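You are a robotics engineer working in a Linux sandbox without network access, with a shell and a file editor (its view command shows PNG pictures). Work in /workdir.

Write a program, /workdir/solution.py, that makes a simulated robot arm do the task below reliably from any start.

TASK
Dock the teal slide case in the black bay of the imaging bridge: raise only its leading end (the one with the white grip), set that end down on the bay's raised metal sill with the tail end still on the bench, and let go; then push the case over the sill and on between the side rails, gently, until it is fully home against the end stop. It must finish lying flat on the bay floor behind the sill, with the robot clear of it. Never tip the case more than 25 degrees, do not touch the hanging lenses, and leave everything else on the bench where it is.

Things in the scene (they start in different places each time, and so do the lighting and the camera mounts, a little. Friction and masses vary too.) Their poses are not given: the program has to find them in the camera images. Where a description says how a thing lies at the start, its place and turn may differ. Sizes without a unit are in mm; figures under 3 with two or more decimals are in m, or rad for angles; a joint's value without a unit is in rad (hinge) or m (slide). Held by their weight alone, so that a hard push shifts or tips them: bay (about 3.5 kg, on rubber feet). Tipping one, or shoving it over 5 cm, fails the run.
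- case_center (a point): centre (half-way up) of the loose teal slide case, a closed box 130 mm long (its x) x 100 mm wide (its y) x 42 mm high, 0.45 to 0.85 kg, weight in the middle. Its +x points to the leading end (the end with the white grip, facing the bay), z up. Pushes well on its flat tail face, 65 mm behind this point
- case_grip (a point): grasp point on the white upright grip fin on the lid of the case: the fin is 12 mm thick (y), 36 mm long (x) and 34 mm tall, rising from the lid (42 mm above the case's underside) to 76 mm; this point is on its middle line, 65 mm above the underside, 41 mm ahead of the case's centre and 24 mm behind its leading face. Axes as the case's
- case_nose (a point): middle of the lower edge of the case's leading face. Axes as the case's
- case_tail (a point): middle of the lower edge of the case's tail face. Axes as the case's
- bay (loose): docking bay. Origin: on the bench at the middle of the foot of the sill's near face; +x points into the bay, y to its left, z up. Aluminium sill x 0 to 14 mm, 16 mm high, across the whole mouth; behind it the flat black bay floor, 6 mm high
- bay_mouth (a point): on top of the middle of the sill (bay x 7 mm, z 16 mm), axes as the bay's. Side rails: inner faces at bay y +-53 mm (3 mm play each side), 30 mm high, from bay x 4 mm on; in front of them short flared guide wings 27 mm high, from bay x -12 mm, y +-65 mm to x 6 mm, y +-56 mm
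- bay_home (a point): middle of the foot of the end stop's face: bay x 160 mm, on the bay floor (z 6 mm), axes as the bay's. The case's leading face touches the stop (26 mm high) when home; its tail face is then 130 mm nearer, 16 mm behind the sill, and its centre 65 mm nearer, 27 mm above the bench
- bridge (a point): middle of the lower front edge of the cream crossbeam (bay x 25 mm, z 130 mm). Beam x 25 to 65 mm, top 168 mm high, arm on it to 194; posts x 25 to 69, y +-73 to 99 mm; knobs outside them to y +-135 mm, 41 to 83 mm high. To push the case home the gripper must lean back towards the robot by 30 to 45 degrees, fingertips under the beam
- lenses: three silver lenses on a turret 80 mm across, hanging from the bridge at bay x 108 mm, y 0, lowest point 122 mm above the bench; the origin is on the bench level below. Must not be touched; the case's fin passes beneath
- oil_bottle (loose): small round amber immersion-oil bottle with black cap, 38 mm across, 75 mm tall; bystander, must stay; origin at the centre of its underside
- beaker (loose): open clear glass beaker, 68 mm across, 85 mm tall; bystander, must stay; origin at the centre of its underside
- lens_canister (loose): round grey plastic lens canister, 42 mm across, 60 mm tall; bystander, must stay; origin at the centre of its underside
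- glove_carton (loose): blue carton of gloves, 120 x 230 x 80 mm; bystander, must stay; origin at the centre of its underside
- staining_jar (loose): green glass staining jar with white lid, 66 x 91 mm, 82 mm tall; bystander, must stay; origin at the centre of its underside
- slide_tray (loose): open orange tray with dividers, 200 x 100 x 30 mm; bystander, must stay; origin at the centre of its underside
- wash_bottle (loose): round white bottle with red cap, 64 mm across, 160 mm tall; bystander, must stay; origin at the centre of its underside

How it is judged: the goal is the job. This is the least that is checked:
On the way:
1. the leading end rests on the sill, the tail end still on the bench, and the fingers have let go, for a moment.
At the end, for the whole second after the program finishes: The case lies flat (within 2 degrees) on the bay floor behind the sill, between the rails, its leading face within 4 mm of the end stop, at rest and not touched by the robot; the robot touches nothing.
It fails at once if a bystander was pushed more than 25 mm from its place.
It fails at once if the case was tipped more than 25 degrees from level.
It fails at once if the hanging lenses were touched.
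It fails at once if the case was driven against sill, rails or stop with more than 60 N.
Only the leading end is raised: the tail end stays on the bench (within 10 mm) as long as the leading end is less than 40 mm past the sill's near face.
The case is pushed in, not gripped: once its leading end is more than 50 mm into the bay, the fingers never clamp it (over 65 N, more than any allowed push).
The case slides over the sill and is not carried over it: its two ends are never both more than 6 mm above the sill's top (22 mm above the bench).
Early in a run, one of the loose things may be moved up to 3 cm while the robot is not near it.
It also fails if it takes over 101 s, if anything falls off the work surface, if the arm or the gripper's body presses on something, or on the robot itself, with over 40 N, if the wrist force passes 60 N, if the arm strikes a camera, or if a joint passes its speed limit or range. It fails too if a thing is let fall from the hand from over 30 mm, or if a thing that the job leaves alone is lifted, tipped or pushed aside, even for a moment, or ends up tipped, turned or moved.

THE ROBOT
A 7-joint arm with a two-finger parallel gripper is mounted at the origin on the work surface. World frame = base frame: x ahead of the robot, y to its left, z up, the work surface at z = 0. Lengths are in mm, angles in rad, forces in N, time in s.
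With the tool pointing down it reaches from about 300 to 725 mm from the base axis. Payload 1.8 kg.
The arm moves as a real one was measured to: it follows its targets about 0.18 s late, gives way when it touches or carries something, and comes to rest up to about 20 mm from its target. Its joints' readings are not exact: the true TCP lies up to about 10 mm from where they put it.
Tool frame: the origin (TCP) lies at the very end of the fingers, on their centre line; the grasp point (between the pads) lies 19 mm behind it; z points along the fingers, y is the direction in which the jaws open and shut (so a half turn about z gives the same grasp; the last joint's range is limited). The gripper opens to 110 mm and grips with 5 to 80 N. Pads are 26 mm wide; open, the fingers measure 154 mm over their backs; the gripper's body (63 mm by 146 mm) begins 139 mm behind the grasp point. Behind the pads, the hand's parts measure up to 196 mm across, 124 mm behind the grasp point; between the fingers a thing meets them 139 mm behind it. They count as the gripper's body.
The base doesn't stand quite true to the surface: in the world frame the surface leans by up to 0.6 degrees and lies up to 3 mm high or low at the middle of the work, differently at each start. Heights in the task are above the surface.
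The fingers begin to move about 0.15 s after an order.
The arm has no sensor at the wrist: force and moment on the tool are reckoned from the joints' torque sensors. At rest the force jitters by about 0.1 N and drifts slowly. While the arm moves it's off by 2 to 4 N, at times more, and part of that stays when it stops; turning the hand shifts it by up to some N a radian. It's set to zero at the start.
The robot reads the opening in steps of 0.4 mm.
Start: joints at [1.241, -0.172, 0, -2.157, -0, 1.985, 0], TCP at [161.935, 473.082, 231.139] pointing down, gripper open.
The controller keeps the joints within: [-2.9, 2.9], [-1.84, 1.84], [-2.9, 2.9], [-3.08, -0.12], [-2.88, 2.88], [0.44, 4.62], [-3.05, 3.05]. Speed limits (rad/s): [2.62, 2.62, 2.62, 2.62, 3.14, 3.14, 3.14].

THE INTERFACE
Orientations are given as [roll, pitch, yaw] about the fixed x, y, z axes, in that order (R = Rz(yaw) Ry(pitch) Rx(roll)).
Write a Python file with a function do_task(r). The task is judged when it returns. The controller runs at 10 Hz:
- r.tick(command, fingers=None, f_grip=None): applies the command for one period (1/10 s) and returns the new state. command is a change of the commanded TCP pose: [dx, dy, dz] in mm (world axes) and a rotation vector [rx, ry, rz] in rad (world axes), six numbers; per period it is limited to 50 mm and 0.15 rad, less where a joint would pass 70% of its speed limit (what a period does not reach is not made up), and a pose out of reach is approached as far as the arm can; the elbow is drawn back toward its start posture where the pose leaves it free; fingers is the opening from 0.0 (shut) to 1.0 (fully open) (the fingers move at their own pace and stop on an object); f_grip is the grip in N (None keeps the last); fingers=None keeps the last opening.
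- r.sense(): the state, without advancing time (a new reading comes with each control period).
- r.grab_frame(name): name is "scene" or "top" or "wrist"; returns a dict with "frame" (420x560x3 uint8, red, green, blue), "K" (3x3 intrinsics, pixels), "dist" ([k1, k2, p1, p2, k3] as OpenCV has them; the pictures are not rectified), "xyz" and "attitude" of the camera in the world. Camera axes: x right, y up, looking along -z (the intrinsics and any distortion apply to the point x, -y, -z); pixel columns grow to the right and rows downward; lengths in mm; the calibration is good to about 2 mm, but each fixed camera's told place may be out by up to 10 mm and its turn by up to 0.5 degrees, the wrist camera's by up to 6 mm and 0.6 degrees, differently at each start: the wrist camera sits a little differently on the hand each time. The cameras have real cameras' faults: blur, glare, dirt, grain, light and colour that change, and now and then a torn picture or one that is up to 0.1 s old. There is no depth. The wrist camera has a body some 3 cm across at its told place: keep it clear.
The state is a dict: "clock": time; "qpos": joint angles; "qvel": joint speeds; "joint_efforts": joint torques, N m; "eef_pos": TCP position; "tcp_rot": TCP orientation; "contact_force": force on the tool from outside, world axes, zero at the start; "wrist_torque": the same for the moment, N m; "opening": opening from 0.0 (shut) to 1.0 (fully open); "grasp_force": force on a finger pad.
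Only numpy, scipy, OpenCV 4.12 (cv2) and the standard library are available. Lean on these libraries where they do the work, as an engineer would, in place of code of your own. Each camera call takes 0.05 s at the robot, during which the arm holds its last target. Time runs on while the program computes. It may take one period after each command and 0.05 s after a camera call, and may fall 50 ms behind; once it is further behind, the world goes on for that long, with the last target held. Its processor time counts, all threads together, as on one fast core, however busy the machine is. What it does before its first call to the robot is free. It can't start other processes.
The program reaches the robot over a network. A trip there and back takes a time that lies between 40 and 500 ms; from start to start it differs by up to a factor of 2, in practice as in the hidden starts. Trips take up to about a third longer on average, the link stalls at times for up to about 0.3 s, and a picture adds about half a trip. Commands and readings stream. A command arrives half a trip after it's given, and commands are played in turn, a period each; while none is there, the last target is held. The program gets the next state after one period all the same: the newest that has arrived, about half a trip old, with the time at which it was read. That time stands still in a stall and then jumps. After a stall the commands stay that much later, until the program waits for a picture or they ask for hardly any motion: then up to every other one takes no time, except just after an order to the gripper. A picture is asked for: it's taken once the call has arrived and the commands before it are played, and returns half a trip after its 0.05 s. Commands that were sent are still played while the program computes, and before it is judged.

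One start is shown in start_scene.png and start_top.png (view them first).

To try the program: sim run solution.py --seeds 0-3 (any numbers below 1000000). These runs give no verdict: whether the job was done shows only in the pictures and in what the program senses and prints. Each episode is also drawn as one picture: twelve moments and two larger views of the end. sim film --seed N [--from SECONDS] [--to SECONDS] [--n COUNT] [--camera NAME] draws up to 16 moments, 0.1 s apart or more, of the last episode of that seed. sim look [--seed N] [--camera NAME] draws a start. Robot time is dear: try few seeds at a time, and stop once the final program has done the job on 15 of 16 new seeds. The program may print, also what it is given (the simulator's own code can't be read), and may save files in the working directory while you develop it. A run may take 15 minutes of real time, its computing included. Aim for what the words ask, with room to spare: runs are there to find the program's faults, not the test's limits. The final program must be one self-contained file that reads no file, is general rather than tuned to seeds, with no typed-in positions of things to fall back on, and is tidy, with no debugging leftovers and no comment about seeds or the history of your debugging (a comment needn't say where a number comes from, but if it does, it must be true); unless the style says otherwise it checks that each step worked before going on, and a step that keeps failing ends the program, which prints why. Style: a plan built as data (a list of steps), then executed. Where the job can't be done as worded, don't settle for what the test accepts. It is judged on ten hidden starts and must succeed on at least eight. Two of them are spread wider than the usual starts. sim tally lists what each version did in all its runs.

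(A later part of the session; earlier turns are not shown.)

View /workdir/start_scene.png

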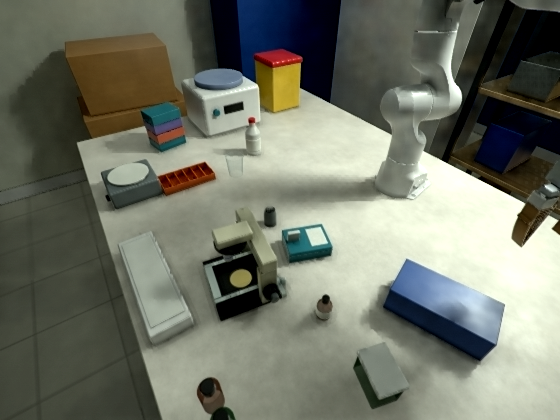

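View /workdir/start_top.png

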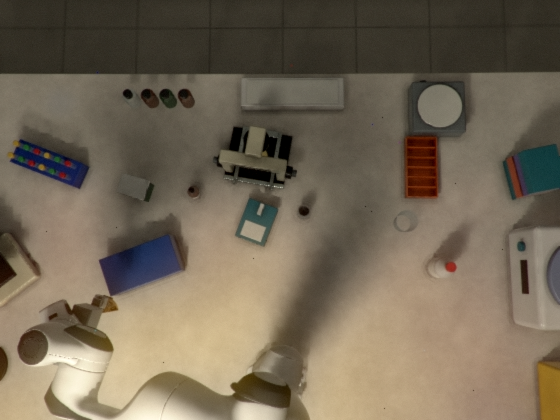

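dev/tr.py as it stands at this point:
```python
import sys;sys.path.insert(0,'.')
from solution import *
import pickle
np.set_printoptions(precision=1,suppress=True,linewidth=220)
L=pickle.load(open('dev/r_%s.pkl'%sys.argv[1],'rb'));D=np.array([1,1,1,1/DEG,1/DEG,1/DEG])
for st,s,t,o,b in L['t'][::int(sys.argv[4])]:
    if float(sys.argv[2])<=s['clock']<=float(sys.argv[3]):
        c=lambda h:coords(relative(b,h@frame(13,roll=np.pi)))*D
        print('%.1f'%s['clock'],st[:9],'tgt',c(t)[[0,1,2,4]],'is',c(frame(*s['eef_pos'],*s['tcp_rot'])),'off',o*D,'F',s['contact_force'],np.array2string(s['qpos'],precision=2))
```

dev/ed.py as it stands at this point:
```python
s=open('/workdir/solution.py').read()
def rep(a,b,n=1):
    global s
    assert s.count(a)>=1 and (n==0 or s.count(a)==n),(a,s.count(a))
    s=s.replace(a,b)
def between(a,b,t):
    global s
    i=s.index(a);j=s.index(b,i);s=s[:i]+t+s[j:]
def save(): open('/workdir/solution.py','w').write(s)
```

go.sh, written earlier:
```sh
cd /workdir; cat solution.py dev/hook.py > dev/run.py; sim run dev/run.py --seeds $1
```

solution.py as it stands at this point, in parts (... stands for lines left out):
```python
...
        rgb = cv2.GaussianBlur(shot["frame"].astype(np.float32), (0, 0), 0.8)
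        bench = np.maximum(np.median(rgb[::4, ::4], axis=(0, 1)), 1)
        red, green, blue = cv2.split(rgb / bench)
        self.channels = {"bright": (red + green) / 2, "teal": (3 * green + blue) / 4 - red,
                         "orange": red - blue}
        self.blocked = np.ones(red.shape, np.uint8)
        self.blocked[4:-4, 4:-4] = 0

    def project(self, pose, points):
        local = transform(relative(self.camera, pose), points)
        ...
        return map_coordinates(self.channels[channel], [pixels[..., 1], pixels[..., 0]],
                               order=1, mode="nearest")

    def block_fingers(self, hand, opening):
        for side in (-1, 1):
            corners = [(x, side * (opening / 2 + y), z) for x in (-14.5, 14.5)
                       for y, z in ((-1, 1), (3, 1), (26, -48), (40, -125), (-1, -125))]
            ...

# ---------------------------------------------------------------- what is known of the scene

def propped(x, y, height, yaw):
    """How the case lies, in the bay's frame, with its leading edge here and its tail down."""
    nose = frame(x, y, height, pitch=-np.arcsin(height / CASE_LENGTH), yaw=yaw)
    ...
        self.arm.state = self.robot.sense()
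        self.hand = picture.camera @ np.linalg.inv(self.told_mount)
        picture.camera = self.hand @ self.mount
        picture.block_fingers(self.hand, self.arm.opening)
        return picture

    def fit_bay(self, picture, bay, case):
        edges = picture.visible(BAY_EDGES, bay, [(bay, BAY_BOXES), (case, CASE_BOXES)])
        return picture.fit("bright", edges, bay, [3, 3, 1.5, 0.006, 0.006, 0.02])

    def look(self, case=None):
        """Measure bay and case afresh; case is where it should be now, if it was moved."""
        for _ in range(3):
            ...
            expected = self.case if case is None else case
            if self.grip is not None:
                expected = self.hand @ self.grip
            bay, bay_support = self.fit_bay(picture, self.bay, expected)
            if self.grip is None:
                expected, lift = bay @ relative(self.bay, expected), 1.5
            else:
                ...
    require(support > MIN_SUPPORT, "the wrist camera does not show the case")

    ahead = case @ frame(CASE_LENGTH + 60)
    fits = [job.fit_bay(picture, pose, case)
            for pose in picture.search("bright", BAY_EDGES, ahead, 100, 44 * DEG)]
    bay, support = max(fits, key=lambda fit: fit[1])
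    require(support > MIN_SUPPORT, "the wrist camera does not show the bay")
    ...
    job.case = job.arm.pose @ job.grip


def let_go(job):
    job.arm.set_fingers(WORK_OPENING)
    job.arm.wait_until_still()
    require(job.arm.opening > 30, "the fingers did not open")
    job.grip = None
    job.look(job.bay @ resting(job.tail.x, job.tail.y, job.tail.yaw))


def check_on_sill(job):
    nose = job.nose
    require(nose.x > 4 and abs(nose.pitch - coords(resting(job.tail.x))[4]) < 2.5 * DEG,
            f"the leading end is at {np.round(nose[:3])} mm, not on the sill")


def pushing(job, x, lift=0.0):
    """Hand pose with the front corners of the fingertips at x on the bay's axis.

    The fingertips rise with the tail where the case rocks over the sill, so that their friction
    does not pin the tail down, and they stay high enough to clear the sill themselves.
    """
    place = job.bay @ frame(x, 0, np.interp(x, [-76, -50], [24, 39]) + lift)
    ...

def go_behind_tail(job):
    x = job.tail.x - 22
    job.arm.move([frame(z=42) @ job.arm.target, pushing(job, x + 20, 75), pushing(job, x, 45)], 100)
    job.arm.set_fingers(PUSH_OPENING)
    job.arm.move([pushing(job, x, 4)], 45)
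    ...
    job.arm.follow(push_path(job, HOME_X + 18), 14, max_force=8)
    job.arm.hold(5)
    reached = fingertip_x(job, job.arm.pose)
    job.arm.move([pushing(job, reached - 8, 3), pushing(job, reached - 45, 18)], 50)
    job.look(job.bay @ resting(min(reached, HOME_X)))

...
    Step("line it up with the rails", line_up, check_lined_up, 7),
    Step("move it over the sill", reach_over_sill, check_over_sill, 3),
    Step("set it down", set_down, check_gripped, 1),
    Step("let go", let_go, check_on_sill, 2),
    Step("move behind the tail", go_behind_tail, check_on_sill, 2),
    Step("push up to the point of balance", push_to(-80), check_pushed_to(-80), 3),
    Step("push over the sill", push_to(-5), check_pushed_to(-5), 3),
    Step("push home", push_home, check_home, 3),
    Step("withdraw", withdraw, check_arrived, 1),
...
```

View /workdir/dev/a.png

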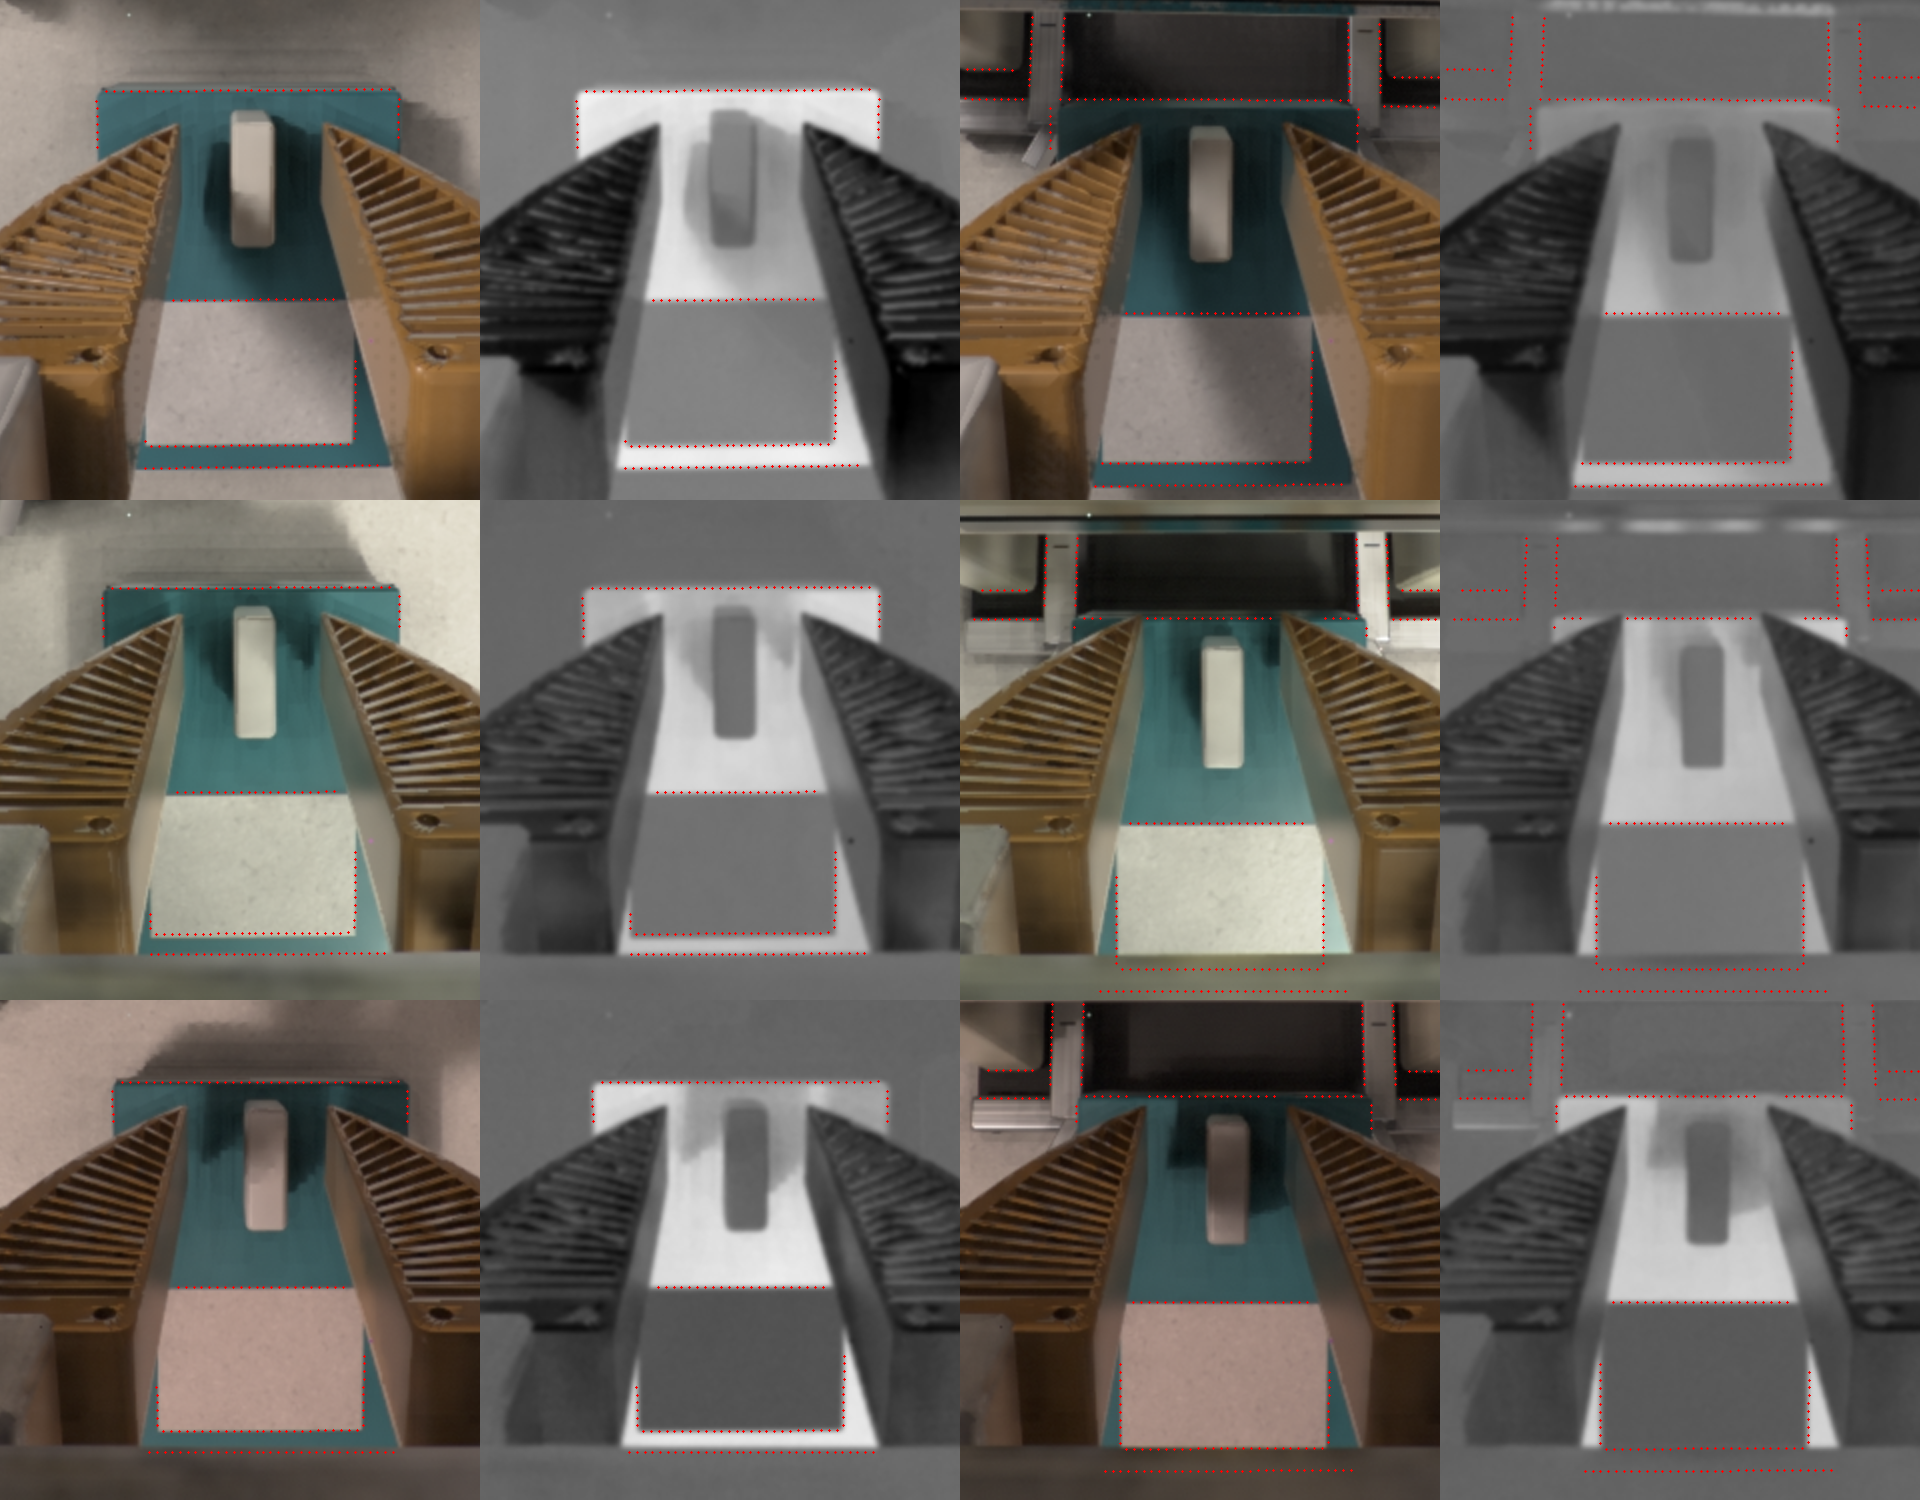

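```bash
cd /workdir; python3 dev/tr.py 294221 39 67 4; cd dev; python3 - <<'E'
from ed import *
rep('''{"bright": (red + green) / 2, "teal": (3 * green + blue) / 4 - red,
                         "orange": red - blue}''','''{"bright": (red + green) / 2,
                         "teal": np.maximum((3 * green + blue) / 4 - red, -0.03),
                         "orange": np.maximum(red - blue, -0.1)}''')
rep("self.blocked[4:-4, 4:-4] = 0\n","self.blocked[4:-4, 4:-4] = 0\n")
rep("def block_fingers(self, hand, opening):\n","def block_hand(self, hand, opening):\n        self.blocked[-45:] = 1                      # the gripper's body may show down here\n")
rep("block_fingers","block_hand")
rep('''        edges = picture.visible(BAY_EDGES, bay, [(bay, BAY_BOXES), (case, CASE_BOXES)])
        return picture.fit("bright", edges, bay, [3, 3, 1.5, 0.006, 0.006, 0.02])

''','')
rep("    def fit_bay(self, picture, bay, case):\n","")
rep('''            bay, bay_support = self.fit_bay(picture, self.bay, expected)
''','''            bay, bay_support = self.bay, 1.0
            edges = picture.visible(BAY_EDGES, bay, [(bay, BAY_BOXES), (expected, CASE_BOXES)])
            if len(edges) >= 2 * MIN_SAMPLES:       # from behind the tail the bay is out of view
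                bay, bay_support = picture.fit("bright", edges, bay, BAY_SPREAD)
''')
rep('''    fits = [job.fit_bay(picture, pose, case)
''','''    fits = [picture.fit("bright", picture.visible(BAY_EDGES, pose, [(pose, BAY_BOXES)]), pose,
                        BAY_SPREAD)
''')
rep("def propped(","BAY_SPREAD = (3, 3, 1.5, 0.006, 0.006, 0.02)\n\n\ndef propped(")
between("def let_go","def check_on_sill",'''def let_go(job):
    job.arm.set_fingers(WORK_OPENING)
    job.arm.wait_until_still()
    job.grip = None


def check_open(job):
    require(job.arm.opening > 30, "the fingers did not open")


def rise_clear(job):
    job.arm.offset[:] = 0
    above = job.bay @ frame(0, 0, 122 - relative(job.bay, job.arm.target)[2, 3])
    job.arm.move([above @ relative(job.bay, job.arm.target), pushing(job, -60, 85)], 80)
    job.arm.hold(2)
    job.look(job.bay @ resting(job.tail.x, job.tail.y, job.tail.yaw))


''')
rep('''    above = job.bay @ frame(0, 0, 122 - relative(job.bay, job.arm.target)[2, 3])
    job.arm.move([above @ relative(job.bay, job.arm.target), pushing(job, -60, 85)], 80)''','''    job.arm.move([over_fin(job, 92), pushing(job, -60, 85)], 80)''')
rep("[frame(z=42) @ job.arm.target, pushing(job, x + 20, 75), pushing(job, x, 45)], 100)","[pushing(job, x + 10, 70), pushing(job, x, 45)], 100)")
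rep('''    Step("let go", let_go, check_on_sill, 2),
''','''    Step("let go", let_go, check_open, 3),
    Step("rise clear of the fin", rise_clear, check_on_sill, 2),
''')
rep("push_to(-80), check_pushed_to(-80)","push_to(-76), check_pushed_to(-76)")
rep("push_to(-5), check_pushed_to(-5)","push_to(-8), check_pushed_to(-8)")
rep("    job.arm.move([pushing(job, reached - 8, 3)","    job.arm.offset[:2] = 0\n    job.arm.move([pushing(job, reached - 8, 3)")
save()
E
sh go.sh 3-6
```

```text
39.4 move behi tgt [  3.3   0.6  89.6 -20.8] is [  4.6   1.4  73.8  -0.2 -21.8   0.2] off [ 5.6  1.1  4.2 -0.  -0.5  0.3] F [-1.4 -1.7  0.6] [ 0.04  0.03  0.02 -2.55 -0.34  2.94  0.54]
39.8 move behi tgt [-13.5   0.9 110.  -19.9] is [  7.    2.5  76.2  -0.  -21.9   0.2] off [ 5.6  1.1  4.2 -0.  -0.5  0.3] F [-2.3 -0.4 -0.8] [ 0.04  0.03  0.02 -2.54 -0.32  2.94  0.52]
40.2 move behi tgt [-52.2   0.5 105.8 -18. ] is [ 11.9   2.9 101.6  -0.2 -21.7   0.1] off [ 5.6  1.1  4.2 -0.  -0.5  0.3] F [-1.5 -1.4 -0.3] [ 0.05 -0.02  0.02 -2.51 -0.25  2.86  0.46]
40.6 move behi tgt [-90.9   0.2 101.5 -16. ] is [-14.9   4.5 107.1   0.7 -20.   -0.2] off [ 5.6  1.1  4.2 -0.  -0.5  0.3] F [-1.9 -0.3  0.2] [ 0.07 -0.1   0.02 -2.57 -0.18  2.82  0.41]
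41.0 move behi tgt [-122.7    0.    85.5  -14.5] is [-54.7   3.5 101.5   1.6 -17.9  -0.6] off [ 5.6  1.1  4.2 -0.  -0.5  0.3] F [-0.3 -2.  -0.5] [ 0.09 -0.18  0.01 -2.66 -0.11  2.8   0.37]
41.4 move behi tgt [-133.7   -0.    69.   -14.1] is [-93.3   2.   97.5   2.6 -16.   -1. ] off [ 5.6  1.1  4.2 -0.  -0.5  0.3] F [-1.  -0.9  0.1] [ 0.12 -0.27 -0.   -2.75 -0.05  2.77  0.34]
41.8 move behi tgt [-133.7   -0.    62.9  -14. ] is [-124.7   -1.8   76.3    2.3  -13.8   -0.7] off [ 4.8  1.2  5.1  0.1 -0.5  0.4] F [-1.4 -1.7 -0.5] [ 0.13 -0.29 -0.   -2.82 -0.04  2.78  0.34]
42.2 move behi tgt [-133.7   -0.    46.5  -14. ] is [-129.6   -2.3   71.4    2.3  -13.7   -0.7] off [ 4.4  1.9  5.5  0.3 -0.7  0.4] F [-1.6 -0.6  0.4] [ 0.13 -0.29 -0.   -2.84 -0.04  2.8   0.34]
42.6 move behi tgt [-133.7   -0.    31.1  -14. ] is [-131.5   -1.1   63.5    2.8  -14.1   -0.9] off [ 3.8  2.5  5.7  0.5 -0.8  0.4] F [-0.8 -1.5  1.3] [ 0.14 -0.28 -0.   -2.86 -0.03  2.84  0.34]
43.0 move behi tgt [-133.7   -0.    28.   -14. ] is [-132.4    0.4   46.9    3.2  -14.2   -0.9] off [ 3.6  2.7  5.7  0.6 -0.8  0.5] F [-1.8 -1.7  0. ] [ 0.14 -0.22 -0.   -2.87 -0.02  2.91  0.33]
43.4 move behi tgt [-133.7   -0.    28.   -14. ] is [-133.3    1.    34.6    3.3  -14.    -0.9] off [ 3.6  2.7  5.7  0.6 -0.8  0.5] F [-0.5 -0.9  0.2] [ 0.15 -0.18 -0.01 -2.87 -0.01  2.95  0.32]
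43.8 move behi tgt [-133.7   -0.    28.   -14. ] is [-133.4    0.9   34.     3.3  -13.9   -0.9] off [ 3.3  2.   0.3  0.5 -0.9  0.5] F [-0.7 -0.6  1.1] [ 0.15 -0.18 -0.01 -2.87 -0.01  2.95  0.32]
44.2 move behi tgt [-133.7   -0.    28.   -14. ] is [-133.4    0.9   34.     3.3  -13.9   -0.9] off [ 3.3  2.   0.3  0.5 -0.9  0.5] F [-0.7 -0.7  0.9] [ 0.15 -0.18 -0.01 -2.87 -0.01  2.95  0.32]
44.6 move behi tgt [-133.7   -0.    28.   -14. ] is [-133.4    0.9   29.5    3.4  -14.    -0.8] off [ 3.3  2.   0.3  0.5 -0.9  0.5] F [-1.3 -0.7  0.4] [ 0.15 -0.16 -0.01 -2.87 -0.01  2.97  0.32]
45.0 move behi tgt [-133.7   -0.    28.   -14. ] is [-133.6    0.8   28.9    3.3  -14.    -0.8] off [ 3.3  2.   0.3  0.5 -0.9  0.5] F [-1.6 -0.4  0.7] [ 0.15 -0.16 -0.01 -2.87 -0.01  2.97  0.32]
46.2 push up t tgt [-132.2    0.1   26.2  -14. ] is [-133.1    0.9   29.     3.4  -14.    -0.9] off [ 3.3  1.9  0.1  0.5 -0.9  0.5] F [-1.5 -0.6  0.7] [ 0.15 -0.16 -0.01 -2.87 -0.01  2.97  0.32]
46.6 push up t tgt [-124.9    0.    24.   -14.3] is [-133.     0.9   29.     3.4  -14.    -0.9] off [ 3.2  1.7 -0.1  0.4 -0.9  0.5] F [-1.5 -0.5  0.2] [ 0.15 -0.16 -0.01 -2.87 -0.01  2.97  0.32]
47.0 push up t tgt [-116.4    0.    24.   -14.7] is [-131.9    1.2   25.5    3.4  -14.2   -0.8] off [ 3.   1.4 -0.3  0.4 -0.9  0.5] F [-1.4 -1.4  0.3] [ 0.15 -0.14 -0.01 -2.87 -0.01  2.99  0.32]
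47.4 push up t tgt [-107.8    0.    24.   -15.1] is [-127.3    1.2   24.4    3.5  -14.6   -0.8] off [ 3.   1.1 -0.3  0.4 -0.8  0.5] F [-1.6 -2.4 -0.2] [ 0.15 -0.13 -0.01 -2.87 -0.01  3.01  0.31]
47.8 push up t tgt [-99.2   0.   24.  -15.5] is [-119.     1.9   24.6    3.6  -14.9   -0.8] off [ 2.9  0.7 -0.4  0.3 -0.7  0.4] F [-2.2 -0.9 -0. ] [ 0.15 -0.11 -0.01 -2.85 -0.01  3.01  0.31]
48.2 push up t tgt [-90.7   0.   24.  -15.9] is [-113.6    2.4   22.9    3.5  -14.9   -0.8] off [ 2.9  0.1 -0.5  0.2 -0.6  0.4] F [-2.8 -0.7  0.6] [ 0.15 -0.09 -0.02 -2.83 -0.01  3.02  0.3 ]
48.5 push up t tgt [-82.1   0.   24.  -16.3] is [-108.     2.6   22.1    3.5  -15.    -0.8] off [ 3.  -0.6 -0.1  0.2 -0.6  0.3] F [-3.4 -1.4  1. ] [ 0.14 -0.07 -0.02 -2.81 -0.01  3.02  0.3 ]
49.0 push up t tgt [-80.   -0.   24.  -16.4] is [-99.2   1.9  22.1   3.5 -15.3  -0.9] off [ 3.3 -1.   0.2  0.2 -0.6  0.3] F [-3.7  0.5  0.7] [ 0.14 -0.05 -0.02 -2.79 -0.01  3.02  0.3 ]
49.4 push up t tgt [-80.   -0.   24.  -16.4] is [-92.4   1.3  22.    3.5 -15.5  -1. ] off [ 3.3 -1.   0.2  0.2 -0.6  0.3] F [-4.4  0.2 -0.6] [ 0.13 -0.04 -0.02 -2.78 -0.01  3.02  0.29]
49.8 push up t tgt [-80.   -0.   24.  -16.4] is [-92.1   1.2  21.7   3.5 -15.5  -1. ] off [ 3.3 -1.   0.2  0.2 -0.6  0.3] F [-4.   0.  -0.6] [ 0.13 -0.04 -0.02 -2.77 -0.01  3.02  0.29]
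50.9 push over tgt [-78.7   1.2  24.3 -16.4] is [-92.4   3.4  22.2   3.5 -15.4  -0.9] off [ 4.9 -1.4  0.5  0.1 -0.7  0.3] F [-3.6  0.5 -0.7] [ 0.13 -0.04 -0.02 -2.77 -0.01  3.02  0.29]
51.3 push over tgt [-71.1   0.   26.8 -16.8] is [-92.1   3.2  22.2   3.5 -15.4  -0.9] off [ 8.2 -2.2  1.1  0.1 -1.   0.3] F [-3.7  0.3 -1.1] [ 0.13 -0.04 -0.02 -2.77 -0.01  3.03  0.29]
51.7 push over tgt [-63.6   0.   31.2 -17.1] is [-85.4   0.9  22.4   3.5 -15.8  -0.9] off [11.  -2.7  1.8  0.1 -1.2  0.3] F [-4.3 -0.3 -1. ] [ 0.12 -0.02 -0.02 -2.76 -0.01  3.03  0.29]
52.1 push over tgt [-56.1   0.   35.5 -17.5] is [-75.5   0.5  24.6   3.5 -16.2  -1. ] off [11.7 -2.4  2.3  0.1 -1.3  0.3] F [-2.9  0.7 -0.9] [ 0.12 -0.01 -0.02 -2.74 -0.01  3.03  0.28]
52.5 push over tgt [-48.3   0.   39.  -17.9] is [-63.6   1.6  31.9   3.7 -17.2  -1.1] off [11.7 -2.7  2.2  0.  -1.4  0.3] F [-4.2 -0.2  0.1] [ 0.11 -0.01 -0.02 -2.72 -0.01  3.03  0.28]
52.9 push over tgt [-40.5   0.   39.  -19.1] is [-52.6   1.1  38.6   3.9 -18.1  -1.3] off [11.8 -3.2  2.   0.  -1.3  0.3] F [-3.4 -1.1 -0.3] [ 0.11 -0.   -0.02 -2.7  -0.01  3.03  0.27]
53.3 push over tgt [-33.4   0.   39.  -20.9] is [-43.8   0.5  41.2   4.  -18.7  -1.4] off [11.8 -3.5  1.7 -0.1 -1.2  0.3] F [-2.3 -0.6 -1.5] [ 0.1   0.01 -0.02 -2.68 -0.01  3.03  0.27]
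53.7 push over tgt [-26.3   0.   39.  -22.6] is [-35.1   0.2  40.    4.3 -20.1  -1.6] off [11.8 -3.5  1.1 -0.1 -1.2  0.4] F [-3.1  0.7  0.1] [ 0.1   0.03 -0.02 -2.68 -0.01  3.08  0.27]
54.1 push over tgt [-19.2   0.   39.  -24.4] is [-26.8  -0.2  39.    4.7 -21.7  -1.8] off [11.7 -3.5  1.  -0.1 -1.2  0.4] F [-2.6 -0.6  0.2] [ 0.09  0.05 -0.02 -2.68 -0.01  3.13  0.26]
54.5 push over tgt [-12.1   0.   39.  -26.1] is [-18.   -0.8  38.4   5.2 -23.5  -2.1] off [11.4 -3.4  1.  -0.1 -1.4  0.3] F [-2.4 -0.8 -0.6] [ 0.09  0.08 -0.02 -2.68 -0.    3.19  0.26]
54.9 push over tgt [ -5.6   0.   39.  -27.7] is [ -9.5  -0.5  37.7   5.8 -25.3  -2.4] off [11.  -3.1  1.2 -0.1 -1.7  0.3] F [-3.  -0.7 -0.7] [ 0.07  0.1  -0.   -2.68 -0.    3.25  0.26]
55.3 push over tgt [ -5.   -0.   39.  -27.8] is [ -1.9  -0.2  37.4   6.4 -27.2  -2.8] off [10.8 -3.   1.3 -0.1 -1.8  0.3] F [-3.8  0.  -0.1] [ 0.07  0.13 -0.   -2.68 -0.    3.31  0.26]
55.7 push over tgt [ -5.   -0.   39.  -27.8] is [  1.6   0.1  36.8   6.7 -28.2  -3. ] off [10.8 -3.   1.3 -0.1 -1.8  0.3] F [-2.8 -0.6 -0.5] [ 0.06  0.14 -0.   -2.69 -0.    3.34  0.26]
56.1 push over tgt [ -5.   -0.   39.  -27.8] is [  1.6   0.1  36.9   6.8 -28.2  -3. ] off [10.8 -3.   1.3 -0.1 -1.8  0.3] F [-2.8 -0.6 -0.4] [ 0.06  0.14 -0.   -2.69 -0.    3.34  0.26]
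57.2 push home tgt [ -3.2  -1.   38.7 -28.3] is [  2.1  -2.8  36.    6.9 -28.3  -3. ] off [ 9.5 -2.7  1.7 -0.1 -1.7  0.2] F [-2.8 -0.6 -0.4] [ 0.06  0.14 -0.   -2.69 -0.    3.34  0.26]
57.6 push home tgt [  0.8   0.   39.  -29.3] is [  2.1  -2.8  36.2   7.  -28.4  -3. ] off [ 8.6 -1.9  2.5  0.  -1.8  0.1] F [-3.  -0.5 -0.7] [ 0.06  0.14 -0.   -2.69 -0.    3.35  0.26]
58.0 push home tgt [  5.3   0.   39.  -30.4] is [  3.8  -2.4  37.9   7.2 -29.1  -3.1] off [ 8.3 -1.   3.1  0.1 -2.  -0. ] F [-4.2 -0.7 -0.5] [ 0.06  0.15 -0.   -2.69 -0.    3.37  0.26]
58.4 push home tgt [  9.9   0.   39.  -31.4] is [  7.3  -1.8  38.4   7.7 -30.4  -3.4] off [ 8.1 -0.4  3.4  0.2 -2.2 -0.2] F [-2.9 -0.9 -1.3] [ 0.06  0.16 -0.   -2.69  0.    3.41  0.26]
58.8 push home tgt [ 15.2  -0.   39.  -31.5] is [ 11.6  -1.4  38.5   8.1 -31.6  -3.8] off [ 8.   0.1  3.5  0.3 -2.3 -0.3] F [-3.1 -0.3 -1. ] [ 0.06  0.18 -0.   -2.7   0.    3.45  0.26]
59.2 push home tgt [ 20.7  -0.   39.  -31.6] is [ 13.9  -1.5  38.1   8.4 -32.3  -4.1] off [ 8.1  0.5  3.7  0.3 -2.1 -0.5] F [-2.8  0.1 -0.7] [ 0.06  0.19 -0.   -2.7   0.01  3.48  0.26]
59.6 push home tgt [ 26.1  -0.   39.  -31.6] is [ 14.9  -1.6  38.5   8.5 -32.4  -4.2] off [ 8.2  1.   4.   0.4 -1.9 -0.6] F [-2.7 -0.6 -1.1] [ 0.06  0.19 -0.   -2.69  0.01  3.48  0.26]
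60.0 push home tgt [ 31.6  -0.   39.  -31.6] is [ 21.4  -0.7  40.3   8.7 -32.7  -4.5] off [ 8.2  1.4  4.   0.4 -1.6 -0.6] F [-3.7 -0.4 -1.4] [ 0.06  0.2  -0.   -2.68  0.01  3.48  0.26]
60.4 push home tgt [ 37.1  -0.   39.  -31.6] is [ 27.4   0.6  40.8   8.8 -33.   -4.6] off [ 8.3  1.4  3.7  0.3 -1.3 -0.6] F [-3.4 -1.5 -0.5] [ 0.07  0.21 -0.   -2.66  0.01  3.48  0.26]
60.8 push home tgt [ 42.5  -0.   39.  -31.6] is [ 32.6   1.2  40.5   8.8 -32.9  -4.7] off [ 8.2  1.2  3.2  0.3 -0.8 -0.6] F [-5.1 -0.8  0.2] [ 0.07  0.22 -0.   -2.65  0.01  3.47  0.26]
61.2 push home tgt [ 47.5  -0.   39.  -31.7] is [ 33.7   0.8  39.4   8.5 -32.3  -4.6] off [ 8.2  0.9  3.   0.2 -0.5 -0.6] F [-8.3 -1.6  2.8] [ 0.07  0.22 -0.01 -2.63  0.01  3.45  0.26]
61.6 push home tgt [ 48.   -0.   39.  -31.7] is [ 34.1   1.   37.6   8.2 -31.6  -4.4] off [ 8.1  0.8  2.9  0.2 -0.4 -0.6] F [-11.3  -1.3   4.8] [ 0.07  0.22 -0.01 -2.62  0.01  3.42  0.26]
62.0 push home tgt [ 44.5  -0.   39.5 -31.6] is [ 34.3   1.1  36.7   8.1 -31.2  -4.4] off [ 9.2  0.5  3.2  0.2 -0.5 -0.6] F [-12.5  -0.9   5.8] [ 0.07  0.22 -0.01 -2.62  0.01  3.41  0.26]
62.4 push home tgt [ 27.3  -0.   41.9 -31.6] is [ 34.3   1.1  36.7   8.1 -31.2  -4.4] off [10.5 -0.   4.2  0.1 -0.6 -0.6] F [-12.5  -0.8   5.7] [ 0.07  0.22 -0.01 -2.62  0.01  3.41  0.26]
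62.8 push home tgt [ 11.2   0.   48.1 -29.5] is [ 33.8   1.2  36.3   8.  -31.2  -4.3] off [10.6 -0.4  5.3  0.1 -0.7 -0.6] F [-8.9 -1.7  2.8] [ 0.08  0.22 -0.01 -2.62  0.01  3.41  0.26]
63.2 push home tgt [ -4.7   0.   54.6 -27.3] is [ 32.2   1.7  38.4   8.  -31.1  -4.4] off [10.7 -0.8  6.5  0.1 -0.8 -0.6] F [-2.  -0.7 -0.9] [ 0.09  0.21 -0.02 -2.62  0.02  3.41  0.26]
63.6 push home tgt [-10.7   0.   57.  -26.5] is [ 23.9   2.8  50.4   7.7 -29.7  -4.6] off [10.6 -1.3  6.5  0.1 -1.  -0.5] F [-0.9 -1.8 -0.5] [ 0.14  0.15 -0.06 -2.64  0.04  3.33  0.25]
64.8 withdraw tgt [-12.   -0.3  58.1 -26.3] is [  7.    0.2  59.4   6.8 -28.1  -4. ] off [10.4 -1.3  5.9  0.1 -1.  -0.5] F [-1.  -1.3 -0.4] [ 0.3   0.08 -0.21 -2.67  0.06  3.26  0.24]
65.2 withdraw tgt [-23.4  -0.2  70.5 -23.7] is [  7.    0.2  59.4   6.8 -28.1  -4. ] off [ 8.4 -1.1  4.   0.1 -1.  -0.3] F [-0.8 -1.3 -0.5] [ 0.3   0.08 -0.21 -2.67  0.06  3.26  0.24]
65.5 withdraw tgt [-37.6  -0.1  85.7 -20.6] is [  1.1  -1.8  59.9   5.7 -26.9  -2.3] off [ 4.  -0.3  3.4  0.2 -0.6 -0.1] F [-1.6 -1.7 -1. ] [ 0.33  0.06 -0.26 -2.67 -0.02  3.21  0.28]
66.0 withdraw tgt [-49.1  -0.   98.  -18. ] is [-17.3   0.5  74.2   5.1 -23.3  -1.5] off [ 1.7  0.3  2.2  0.5 -0.8 -0.2] F [-0.4 -0.1 -0.8] [ 0.33 -0.03 -0.27 -2.67 -0.08  3.06  0.32]
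66.3 withdraw tgt [-50.    0.   99.  -17.8] is [-37.2   2.   89.2   4.7 -20.   -1.2] off [ 1.3  0.4  1.9  0.5 -0.8 -0.2] F [-1.1 -0.8  0.1] [ 0.31 -0.12 -0.23 -2.67 -0.09  2.92  0.32]
66.8 withdraw tgt [-50.    0.   99.  -17.8] is [-43.2   1.6  97.1   4.5 -19.2  -1. ] off [ 1.3  0.4  1.9  0.5 -0.8 -0.2] F [-1.3 -0.7 -1.3] [ 0.28 -0.15 -0.2  -2.67 -0.09  2.87  0.32]
seed 3: ran (62.87 s, 1.22 s of it while the program computed)
  peaks (forces smoothed over 0.04 s; joint_speed as a share of its limit): {'wrist_N': 11.11, 'joint_speed': 0.2}
  printed:
    0.0 spot the case from above F [0. 0. 0.] op 110.0 q4 -2.16
    5.9 move above the case F [ 0.7 -1.  -1.5] op 110.0 q4 -2.86
    6.8 survey fingers, case and bay F [ 0.3 -0.6 -0. ] op 110.0 q4 -2.86 (1.0, 110) (1.0, 251) (0.46, 251) (0.45, 251) (0.35, 251) (1.0, 318) (0.51, 292) (0.27, 256) (0.39, 318)
          bay [585.  -56.9   4.1   0.2  -1.    0.4] tail [-189.5    9.7    0.4   -0.5    0.5  -12.8] nose [-62.7 -19.2  -0.6] tip [-67.4 -16.1 102.8] (0.95, 282) (1.0, 220)
          bay [584.4 -56.6   3.6   0.1  -1.    0.5] tail [-188.8    9.9    1.    -0.5    0.1  -12.9] nose [-62.1 -19.2   0.9] tip [-68.1 -17.5  56.8] (0.9, 267) (1.0, 76)
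    14.0 straddle the grip fin F [-1.3 -1.1 -1.2] op 44.2 q4 -2.60
          bay [584.4 -56.5   3.5   0.1  -1.    0.4] tail [-189.     9.6    0.7   -0.5    0.1  -12.4] nose [-62.  -18.2   0.5] tip [-65.9 -17.5  57.2] (0.89, 273) (1.0, 62)
    16.2 grip the fin F [-2.6 -1.6 -0.9] op 10.2 q4 -2.60
    17.8 raise the leading end F [ 2.2 -0.9 -0.7] op 10.2 q4 -2.76
          bay [584.5 -55.    3.9   0.6  -0.9   0.5] tail [-150.6   -0.8   -0.4    0.   -11.4   -0.2] nose [-23.1  -1.3  25.2] tip [-37.8  -1.4  80.5] (0.94, 316) (1.0, 64)
    22.7 bring it to the bay's mouth F [-0.6 -1.9 -2.5] op 9.8 q4 -2.73
          bay [584.5 -54.7   3.8   0.6  -0.9   0.5] tail [-137.1   -0.8   -0.    -0.1  -11.     0.5] nose [-9.5  0.4 24.8] tip [-24.    0.   80.5] (1.0, 268) (0.98, 62)
    line it up with the rails, try 1 of 7: the leading end is 0.4 mm and 0.5 degrees off the bay's axis, 25 mm high
          bay [584.6 -54.6   3.7   0.6  -0.9   0.6] tail [-130.7   -1.7    0.2   -0.   -11.6    0.8] nose [-3.3  0.2 26.3] tip [-18.7  -0.3  81.3] (0.92, 292) (0.84, 61)
    26.5 line it up with the rails F [-0.9 -0.9 -3.8] op 9.8 q4 -2.67
          bay [584.4 -54.3   3.5   0.6  -0.9   0.5] tail [-110.8   -0.4    0.3    0.3  -11.7   -0.3] nose [16.5 -1.1 26.7] tip [-0.2 -1.3 81.4] (0.99, 190) (0.85, 61)
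    29.8 move it over the sill F [-1.  -0.9 -3.5] op 10.2 q4 -2.61
    31.9 set it down F [-2.1 -1.3  0. ] op 9.8 q4 -2.54
    32.9 let go F [-0.8 -2.2 -0.9] op 44.2 q4 -2.54
          bay [584.6 -55.8   3.7   0.5  -0.9   0.5] tail [-113.5   -1.1    1.1   -0.    -8.6    0.3] nose [15.1 -0.5 20.4] tip [-52.1   2.4 113.9] (0.99, 212) (1.0, 150)
    35.7 rise clear of the fin F [ 0.1 -1.8 -1. ] op 44.2 q4 -2.65
          bay [584.6 -55.8   3.7   0.5  -0.9   0.5] tail [-114.7   -2.7    0.     0.    -9.1    0.5] nose [13.7 -1.7 20.5] tip [-138.2   -1.1   28.1] (1.0, 205)
    40.3 move behind the tail F [ 0.6 -0.8  0.7] op 22.1 q4 -2.88
          bay [583.8 -55.7   3.2   0.5  -1.    0.7] tail [-84.3  -1.7   0.3   0.1 -11.7   0.1] nose [43.  -1.5 26.6] tip [-87.1  -2.4  22.8] (0.98, 59) (1.0, 209)
    45.1 push up to the point of balance F [-3.7 -1.6 -0.7] op 22.1 q4 -2.76
          bay [583.9 -52.3   3.3   1.   -1.    0.8] tail [-6.3 -1.1 19.1  0.1  4.3  0.2] nose [123.3  -0.6   9.4] tip [-2.6 -2.7 37.1] (0.99, 202) (0.99, 140)
    50.8 push over the sill F [-0.8 -1.8 -0.3] op 22.1 q4 -2.67
          bay [584.2 -52.2   3.4   1.   -1.    0.7] tail [29.8  0.7  7.4  0.  -0.2 -0.1] nose [159.8   0.4   8. ] tip [-5.2  0.5 56.6] (0.92, 273) (1.0, 70)
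    59.0 push home F [-0.5 -1.2 -1.7] op 22.1 q4 -2.69
    61.2 withdraw F [ 0.1 -1.6 -0.5] op 22.1 q4 -2.68
    The case is docked, 0.2 mm from the stop as the camera sees it.
    log 292413
seed 4: ran (64.73 s, 1.12 s of it while the program computed)
  peaks (forces smoothed over 0.04 s; joint_speed as a share of its limit): {'wrist_N': 12.39, 'joint_speed': 0.18}
  printed:
    0.0 spot the case from above F [0. 0. 0.] op 110.0 q4 -2.16
    5.6 move above the case F [ 1.2  4.  -0.3] op 110.0 q4 -2.80
    6.8 survey fingers, case and bay F [1.2 2.7 0. ] op 110.0 q4 -2.80 (0.92, 110) (1.0, 250) (0.47, 250) (0.45, 250) (0.33, 251) (0.96, 346) (0.47, 328) (0.65, 302) (0.45, 346)
          bay [608.3   0.6   6.3   0.1  -0.2  -9.9] tail [-175.8    4.5   -0.    -0.2    0.   -12.2] nose [-48.7 -22.9  -0. ] tip [-55.1 -20.7 103.5] (1.0, 238) (1.0, 246)
          bay [607.6   1.    5.8   0.   -0.3  -9.9] tail [-175.3    4.8   -0.1   -0.3   -0.3  -12.3] nose [-48.3 -22.9   0.5] tip [-55.9 -21.4  56.8] (1.0, 253) (1.0, 76)
    14.4 straddle the grip fin F [1.7 5.1 0.7] op 44.2 q4 -2.48
          bay [607.7   1.1   5.7   0.   -0.2  -9.9] tail [-175.6    4.5   -0.2   -0.3   -0.4  -11.9] nose [-48.4 -22.2   0.8] tip [-54.4 -21.2  56.4] (0.94, 286) (0.94, 63)
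    16.7 grip the fin F [0.9 4.3 1. ] op 10.2 q4 -2.48
    18.4 raise the leading end F [ 3.7  2.9 -1.1] op 10.2 q4 -2.58
          bay [607.5   4.2   5.8   0.6  -0.   -9.6] tail [-149.6   -1.6   -0.3    0.1  -11.4   -0.6] nose [-22.2  -2.9  25.3] tip [-38.7  -3.   78.9] (1.0, 286) (1.0, 63)
    24.0 bring it to the bay's mouth F [ 0.4  3.9 -3.7] op 10.2 q4 -2.63
          bay [607.9   4.2   5.4   0.6  -0.1  -9.6] tail [-134.9   -0.4   -0.     0.   -11.6    0.1] nose [-7.6 -0.3 26.1] tip [-24.3  -0.5  79.9] (1.0, 272) (1.0, 63)
    line it up with the rails, try 1 of 7: the leading end is -0.3 mm and 0.1 degrees off the bay's axis, 26 mm high
          bay [607.7   4.4   5.6   0.7  -0.1  -9.6] tail [-130.3    0.    -0.     0.   -11.6    0. ] nose [-3.   0.1 26.1] tip [-19.8  -0.   79.8] (0.95, 266) (1.0, 62)
    28.0 line it up with the rails F [ 0.4  4.1 -2.2] op 10.2 q4 -2.57
          bay [607.5   4.5   5.7   0.7   0.   -9.6] tail [-110.1   -0.2    0.1   -0.   -11.8    0.3] nose [17.1  0.5 26.7] tip [-0.2  0.2 79.9] (0.97, 228) (0.94, 62)
    31.2 move it over the sill F [-0.3  5.3 -5. ] op 10.2 q4 -2.52
    33.3 set it down F [-2.3  3.9  0.4] op 10.2 q4 -2.46
    34.3 let go F [ 0.4  3.7 -0.5] op 44.2 q4 -2.45
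          bay [607.7   1.6   6.3   0.3   0.   -9.8] tail [-111.1   -0.9    0.7   -0.    -8.6    0.1] nose [17.5 -0.7 20.2] tip [-52.    0.4 113.5] (0.96, 248) (1.0, 149)
    37.2 rise clear of the fin F [ 1.8  3.4 -0.7] op 44.2 q4 -2.58
          bay [607.7   1.6   6.3   0.3   0.   -9.8] tail [-113.    -1.8    0.1   -0.    -8.8    0.1] nose [15.5 -1.6 19.9] tip [-135.4   -0.4   28.8] (1.0, 207)
    41.9 move behind the tail F [1.9 2.6 0.5] op 22.1 q4 -2.80
          bay [606.9   1.7   5.1   0.3   0.   -9.8] tail [-85.7  -2.7   0.9  -0.  -11.4  -0.3] nose [41.8 -3.2 26.6] tip [-87.9   2.5  23.2] (1.0, 60) (1.0, 210)
    46.7 push up to the point of balance F [-2.1  4.1  0.8] op 22.1 q4 -2.69
          bay [607.6   4.2   5.1   0.4   0.1  -9.7] tail [-4.1 -3.3 19.   0.1  4.2  0.4] nose [125.5  -2.5   9.4] tip [-1.5 -2.9 36.8] (0.86, 205) (1.0, 140)
    52.4 push over the sill F [ 1.4  3.7 -1.8] op 22.1 q4 -2.60
          bay [607.6   4.    5.7   0.5  -0.   -9.7] tail [29.7 -1.1  7.6  0.  -0.2  0.2] nose [159.7  -0.7   8.1] tip [-5.4  0.9 56.2] (1.0, 245) (1.0, 74)
    60.8 push home F [ 0.8  3.5 -0.1] op 22.1 q4 -2.61
    63.0 withdraw F [0.2 2.4 0.3] op 22.1 q4 -2.60
    The case is docked, 0.3 mm from the stop as the camera sees it.
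    log 294578
seed 5: ran (60.65 s, 0.95 s of it while the program computed)
  peaks (forces smoothed over 0.04 s; joint_speed as a share of its limit): {'wrist_N': 10.4, 'joint_speed': 0.18}
  printed:
    0.0 spot the case from above F [0. 0. 0.] op 110.0 q4 -2.16
    4.8 move above the case F [ 2.1 -2.1  1.9] op 110.0 q4 -2.82
    5.7 survey fingers, case and bay F [ 2.4 -2.4  0.8] op 110.0 q4 -2.82 (1.0, 110) (1.0, 250) (0.45, 250) (0.47, 250) (0.36, 234) (1.0, 295) (0.66, 302) (0.37, 272) (0.35, 267)
          bay [594.7 132.6   7.7   0.9  -0.5  -5.8] tail [-189.    10.9   -0.9   -0.5   -0.1  -17.2] nose [-64.8 -27.5  -0.5] tip [-72.9 -19.8 102.4] (1.0, 260) (1.0, 258)
          bay [593.9 133.1   7.2   0.9  -0.5  -5.8] tail [-188.4   10.3   -1.5   -0.5   -0.7  -16.9] nose [-64.1 -27.6   0.2] tip [-70.4 -23.2  57. ] (1.0, 234) (1.0, 78)
    12.8 straddle the grip fin F [ 1.3 -1.3  0.7] op 44.2 q4 -2.50
          bay [593.9 133.3   7.    0.8  -0.4  -5.7] tail [-188.1   10.1   -1.4   -0.6   -0.9  -16. ] nose [-63.1 -25.7   0.6] tip [-69.8 -23.7  55.8] (0.96, 267) (1.0, 61)
    14.9 grip the fin F [ 1.1 -2.   1.2] op 10.2 q4 -2.51
    16.5 raise the leading end F [ 4.4 -2.4 -0.7] op 10.2 q4 -2.59
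          bay [592.6 136.6   6.7   1.5  -0.2  -5.5] tail [-150.    -2.    -0.3    0.1  -11.1   -0.8] nose [-22.5  -3.8  24.8] tip [-38.9  -3.6  77.9] (1.0, 292) (1.0, 63)
    21.5 bring it to the bay's mouth F [ 0.2 -1.7 -3.3] op 10.2 q4 -2.59
          bay [592.6 136.8   6.5   1.6  -0.3  -5.5] tail [-136.5   -0.2    0.    -0.   -11.2    0.1] nose [-9.  -0.  25.2] tip [-25.6  -0.1  78.5] (1.0, 274) (1.0, 61)
    line it up with the rails, try 1 of 7: the leading end is -0.0 mm and 0.1 degrees off the bay's axis, 25 mm high
          bay [592.8 136.8   6.5   1.6  -0.3  -5.5] tail [-130.3   -0.5    0.1    0.1  -11.5   -0.3] nose [-2.9 -1.2 26. ] tip [-19.8  -1.2  79.1] (1.0, 266) (1.0, 61)
    25.2 line it up with the rails F [ 0.4 -1.3 -5.1] op 10.2 q4 -2.54
          bay [592.7 137.1   6.5   1.6  -0.2  -5.5] tail [-111.4    1.2   -0.     0.   -11.5   -0.4] nose [16.   0.4 25.8] tip [-1.1  0.4 79. ] (0.97, 202) (1.0, 62)
    28.3 move it over the sill F [-0.3 -1.5 -4.5] op 10.2 q4 -2.49
    30.3 set it down F [-1.2 -2.2  1. ] op 10.2 q4 -2.44
    31.2 let go F [ 1.1 -1.3 -0. ] op 44.2 q4 -2.43
          bay [593.9 133.6   7.1   1.2  -0.2  -5.7] tail [-111.7    1.     0.6    0.    -8.8   -0.4] nose [16.7  0.  20.6] tip [-52.8   2.7 113.4] (1.0, 216) (0.99, 154)
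    34.0 rise clear of the fin F [ 2.2 -1.7 -0.5] op 44.2 q4 -2.57
          bay [593.9 133.6   7.1   1.2  -0.2  -5.7] tail [-113.8   -0.3   -0.     0.1   -8.7   -0.6] nose [14.7 -1.5 19.7] tip [-135.2   -1.6   28.3] (1.0, 205)
    38.5 move behind the tail F [ 1.1 -1.9  0.6] op 22.1 q4 -2.78
          bay [592.9 133.    5.9   1.2  -0.3  -5.7] tail [-86.8  -0.    0.8   0.2 -11.3  -1.2] nose [40.7 -2.7 26.3] tip [-89.8   3.1  23.5] (0.98, 54) (1.0, 209)
    43.1 push up to the point of balance F [-1.7 -0.7  1.3] op 22.1 q4 -2.68
          bay [592.4 135.9   6.6   1.4  -0.1  -5.6] tail [-6.  -2.9 18.8  0.2  4.5  0.2] nose [123.6  -2.3   8.5] tip [-2.2 -0.9 36.6] (0.83, 202) (1.0, 140)
    48.6 push over the sill F [-0.5 -0.3  0.5] op 22.1 q4 -2.60
          bay [592.6 136.1   6.5   1.4  -0.1  -5.6] tail [29.8 -2.7  8.1  0.1 -0.2 -0.1] nose [159.8  -2.9   8.5] tip [-4.7  1.4 56.2] (0.9, 241) (0.96, 70)
    56.8 push home F [ 1.6 -2.5  1.2] op 22.1 q4 -2.61
    59.1 withdraw F [ 0.8 -2.8  0.2] op 22.1 q4 -2.60
    The case is docked, 0.2 mm from the stop as the camera sees it.
    log 294737
seed 6: ran (63.24 s, 0.78 s of it while the program computed)
  peaks (forces smoothed over 0.04 s; joint_speed as a share of its limit): {'wrist_N': 11.69, 'joint_speed': 0.19}
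  printed:
    0.0 spot the case from above F [0. 0. 0.] op 110.0 q4 -2.16
    5.5 move above the case F [ 0.4 -2.8  2.1] op 110.0 q4 -2.78
    6.5 survey fingers, case and bay F [ 1.2 -2.8  1.2] op 110.0 q4 -2.78 (0.95, 110) (1.0, 251) (0.45, 251) (1.0, 251) (0.34, 232) (0.95, 328) (0.44, 310) (0.57, 322) (0.25, 272)
          bay [596.4 -40.    8.6   0.3  -0.   -3.7] tail [-166.4   16.4   -1.    -0.4   -0.5   -6.5] nose [-37.2   1.8   0.1] tip [-44.4   2.2 102.8] (0.99, 224) (0.99, 219)
          bay [596.  -39.6   8.    0.2  -0.   -3.7] tail [-166.    16.8   -0.6   -0.3   -0.9   -6.6] nose [-36.8   1.9   1.4] tip [-43.8   2.6  57.6] (0.98, 232) (1.0, 78)
    13.7 straddle the grip fin F [ 1.6 -4.1  1.2] op 44.2 q4 -2.49
          bay [595.9 -39.5   7.9   0.2  -0.   -3.7] tail [-166.1   16.7   -1.    -0.4   -1.    -6.1] nose [-36.8   2.9   1.3] tip [-41.3   3.3  57.7] (1.0, 228) (0.97, 62)
    15.9 grip the fin F [ 0.6 -3.7  2.4] op 9.8 q4 -2.49
    17.5 raise the leading end F [ 2.5 -3.4 -0.6] op 9.8 q4 -2.62
          bay [596.4 -38.1   8.5   0.5   0.   -3.6] tail [-150.4    0.    -0.3   -0.   -10.7    0.3] nose [-22.7   0.6  24. ] tip [-37.2   0.3  79.6] (1.0, 280) (0.98, 63)
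    22.7 bring it to the bay's mouth F [-1.1 -2.6 -3.9] op 9.8 q4 -2.68
          bay [596.6 -37.8   8.3   0.5   0.   -3.6] tail [-134.3   -1.4    0.1   -0.   -11.6    0.5] nose [-7.  -0.4 26.2] tip [-22.2  -0.9  81.6] (1.0, 262) (1.0, 62)
    line it up with the rails, try 1 of 7: the leading end is -0.4 mm and 0.5 degrees off the bay's axis, 26 mm high
          bay [596.5 -37.7   8.3   0.5  -0.   -3.6] tail [-130.    -1.5   -0.    -0.   -11.7    0.5] nose [-2.8 -0.3 26.4] tip [-17.9  -0.7  81.6] (1.0, 256) (1.0, 62)
    26.7 line it up with the rails F [ 0.1 -3.4 -4. ] op 9.8 q4 -2.63
          bay [596.1 -37.3   8.5   0.5   0.1  -3.6] tail [-108.9   -1.5    0.     0.   -12.2    0.5] nose [18.2 -0.5 27.5] tip [ 2.5 -0.9 82.1] (1.0, 190) (0.92, 62)
    29.9 move it over the sill F [-0.6 -3.8 -3.8] op 9.8 q4 -2.57
    32.0 set it down F [-3.1 -2.6  0.3] op 9.8 q4 -2.49
    33.0 let go F [ 0.7 -2.3  1.1] op 44.2 q4 -2.48
          bay [596.  -39.6   8.5   0.4   0.2  -3.7] tail [-110.4   -0.8    1.3    0.    -8.5    0.3] nose [18.2 -0.2 20.5] tip [-52.1   3.9 114.2] (0.95, 247) (1.0, 150)
    35.9 rise clear of the fin F [ 1.3 -1.9  0.3] op 44.2 q4 -2.61
          bay [596.  -39.6   8.5   0.4   0.2  -3.7] tail [-111.7   -2.1    0.4    0.    -8.7    0.5] nose [16.8 -1.  20.2] tip [-135.    -1.4   28.3] (0.99, 206)
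    40.5 move behind the tail F [-0.2 -2.6  1.2] op 22.1 q4 -2.84
          bay [595.7 -39.3   7.8   0.4   0.2  -3.7] tail [-85.8  -1.6   0.5   0.  -11.6  -0. ] nose [41.5 -1.6 26.7] tip [-88.5  -1.6  22.3] (1.0, 60) (0.99, 210)
    45.2 push up to the point of balance F [-1.6 -2.4  1.3] op 22.1 q4 -2.73
          bay [595.7 -36.    7.6   0.6   0.1  -3.6] tail [-4.6 -1.4 19.3  0.1  4.7 -0.1] nose [125.   -1.6   8.6] tip [-0.5 -1.5 37.3] (0.98, 216) (0.96, 140)
    50.9 push over the sill F [-0.3 -2.6  0.3] op 22.1 q4 -2.64
          bay [595.6 -36.4   8.3   0.7   0.1  -3.6] tail [29.9  0.2  7.4  0.  -0.3 -0.1] nose [159.9  -0.1   8.1] tip [-4.7  1.  56.1] (0.96, 260) (0.9, 72)
    59.4 push home F [ 1.8 -2.6  0.3] op 22.1 q4 -2.65
    61.6 withdraw F [ 0.8 -2.6  0.9] op 22.1 q4 -2.64
    The case is docked, 0.1 mm from the stop as the camera sees it.
    log 332283
seed 3 drawn, picture: /workdir/pics/film_16_3.png
seed 4 drawn, picture: /workdir/pics/film_16_4.png
seed 5 drawn, picture: /workdir/pics/film_16_5.png
seed 6 drawn, picture: /workdir/pics/film_16_6.png
4 run
```

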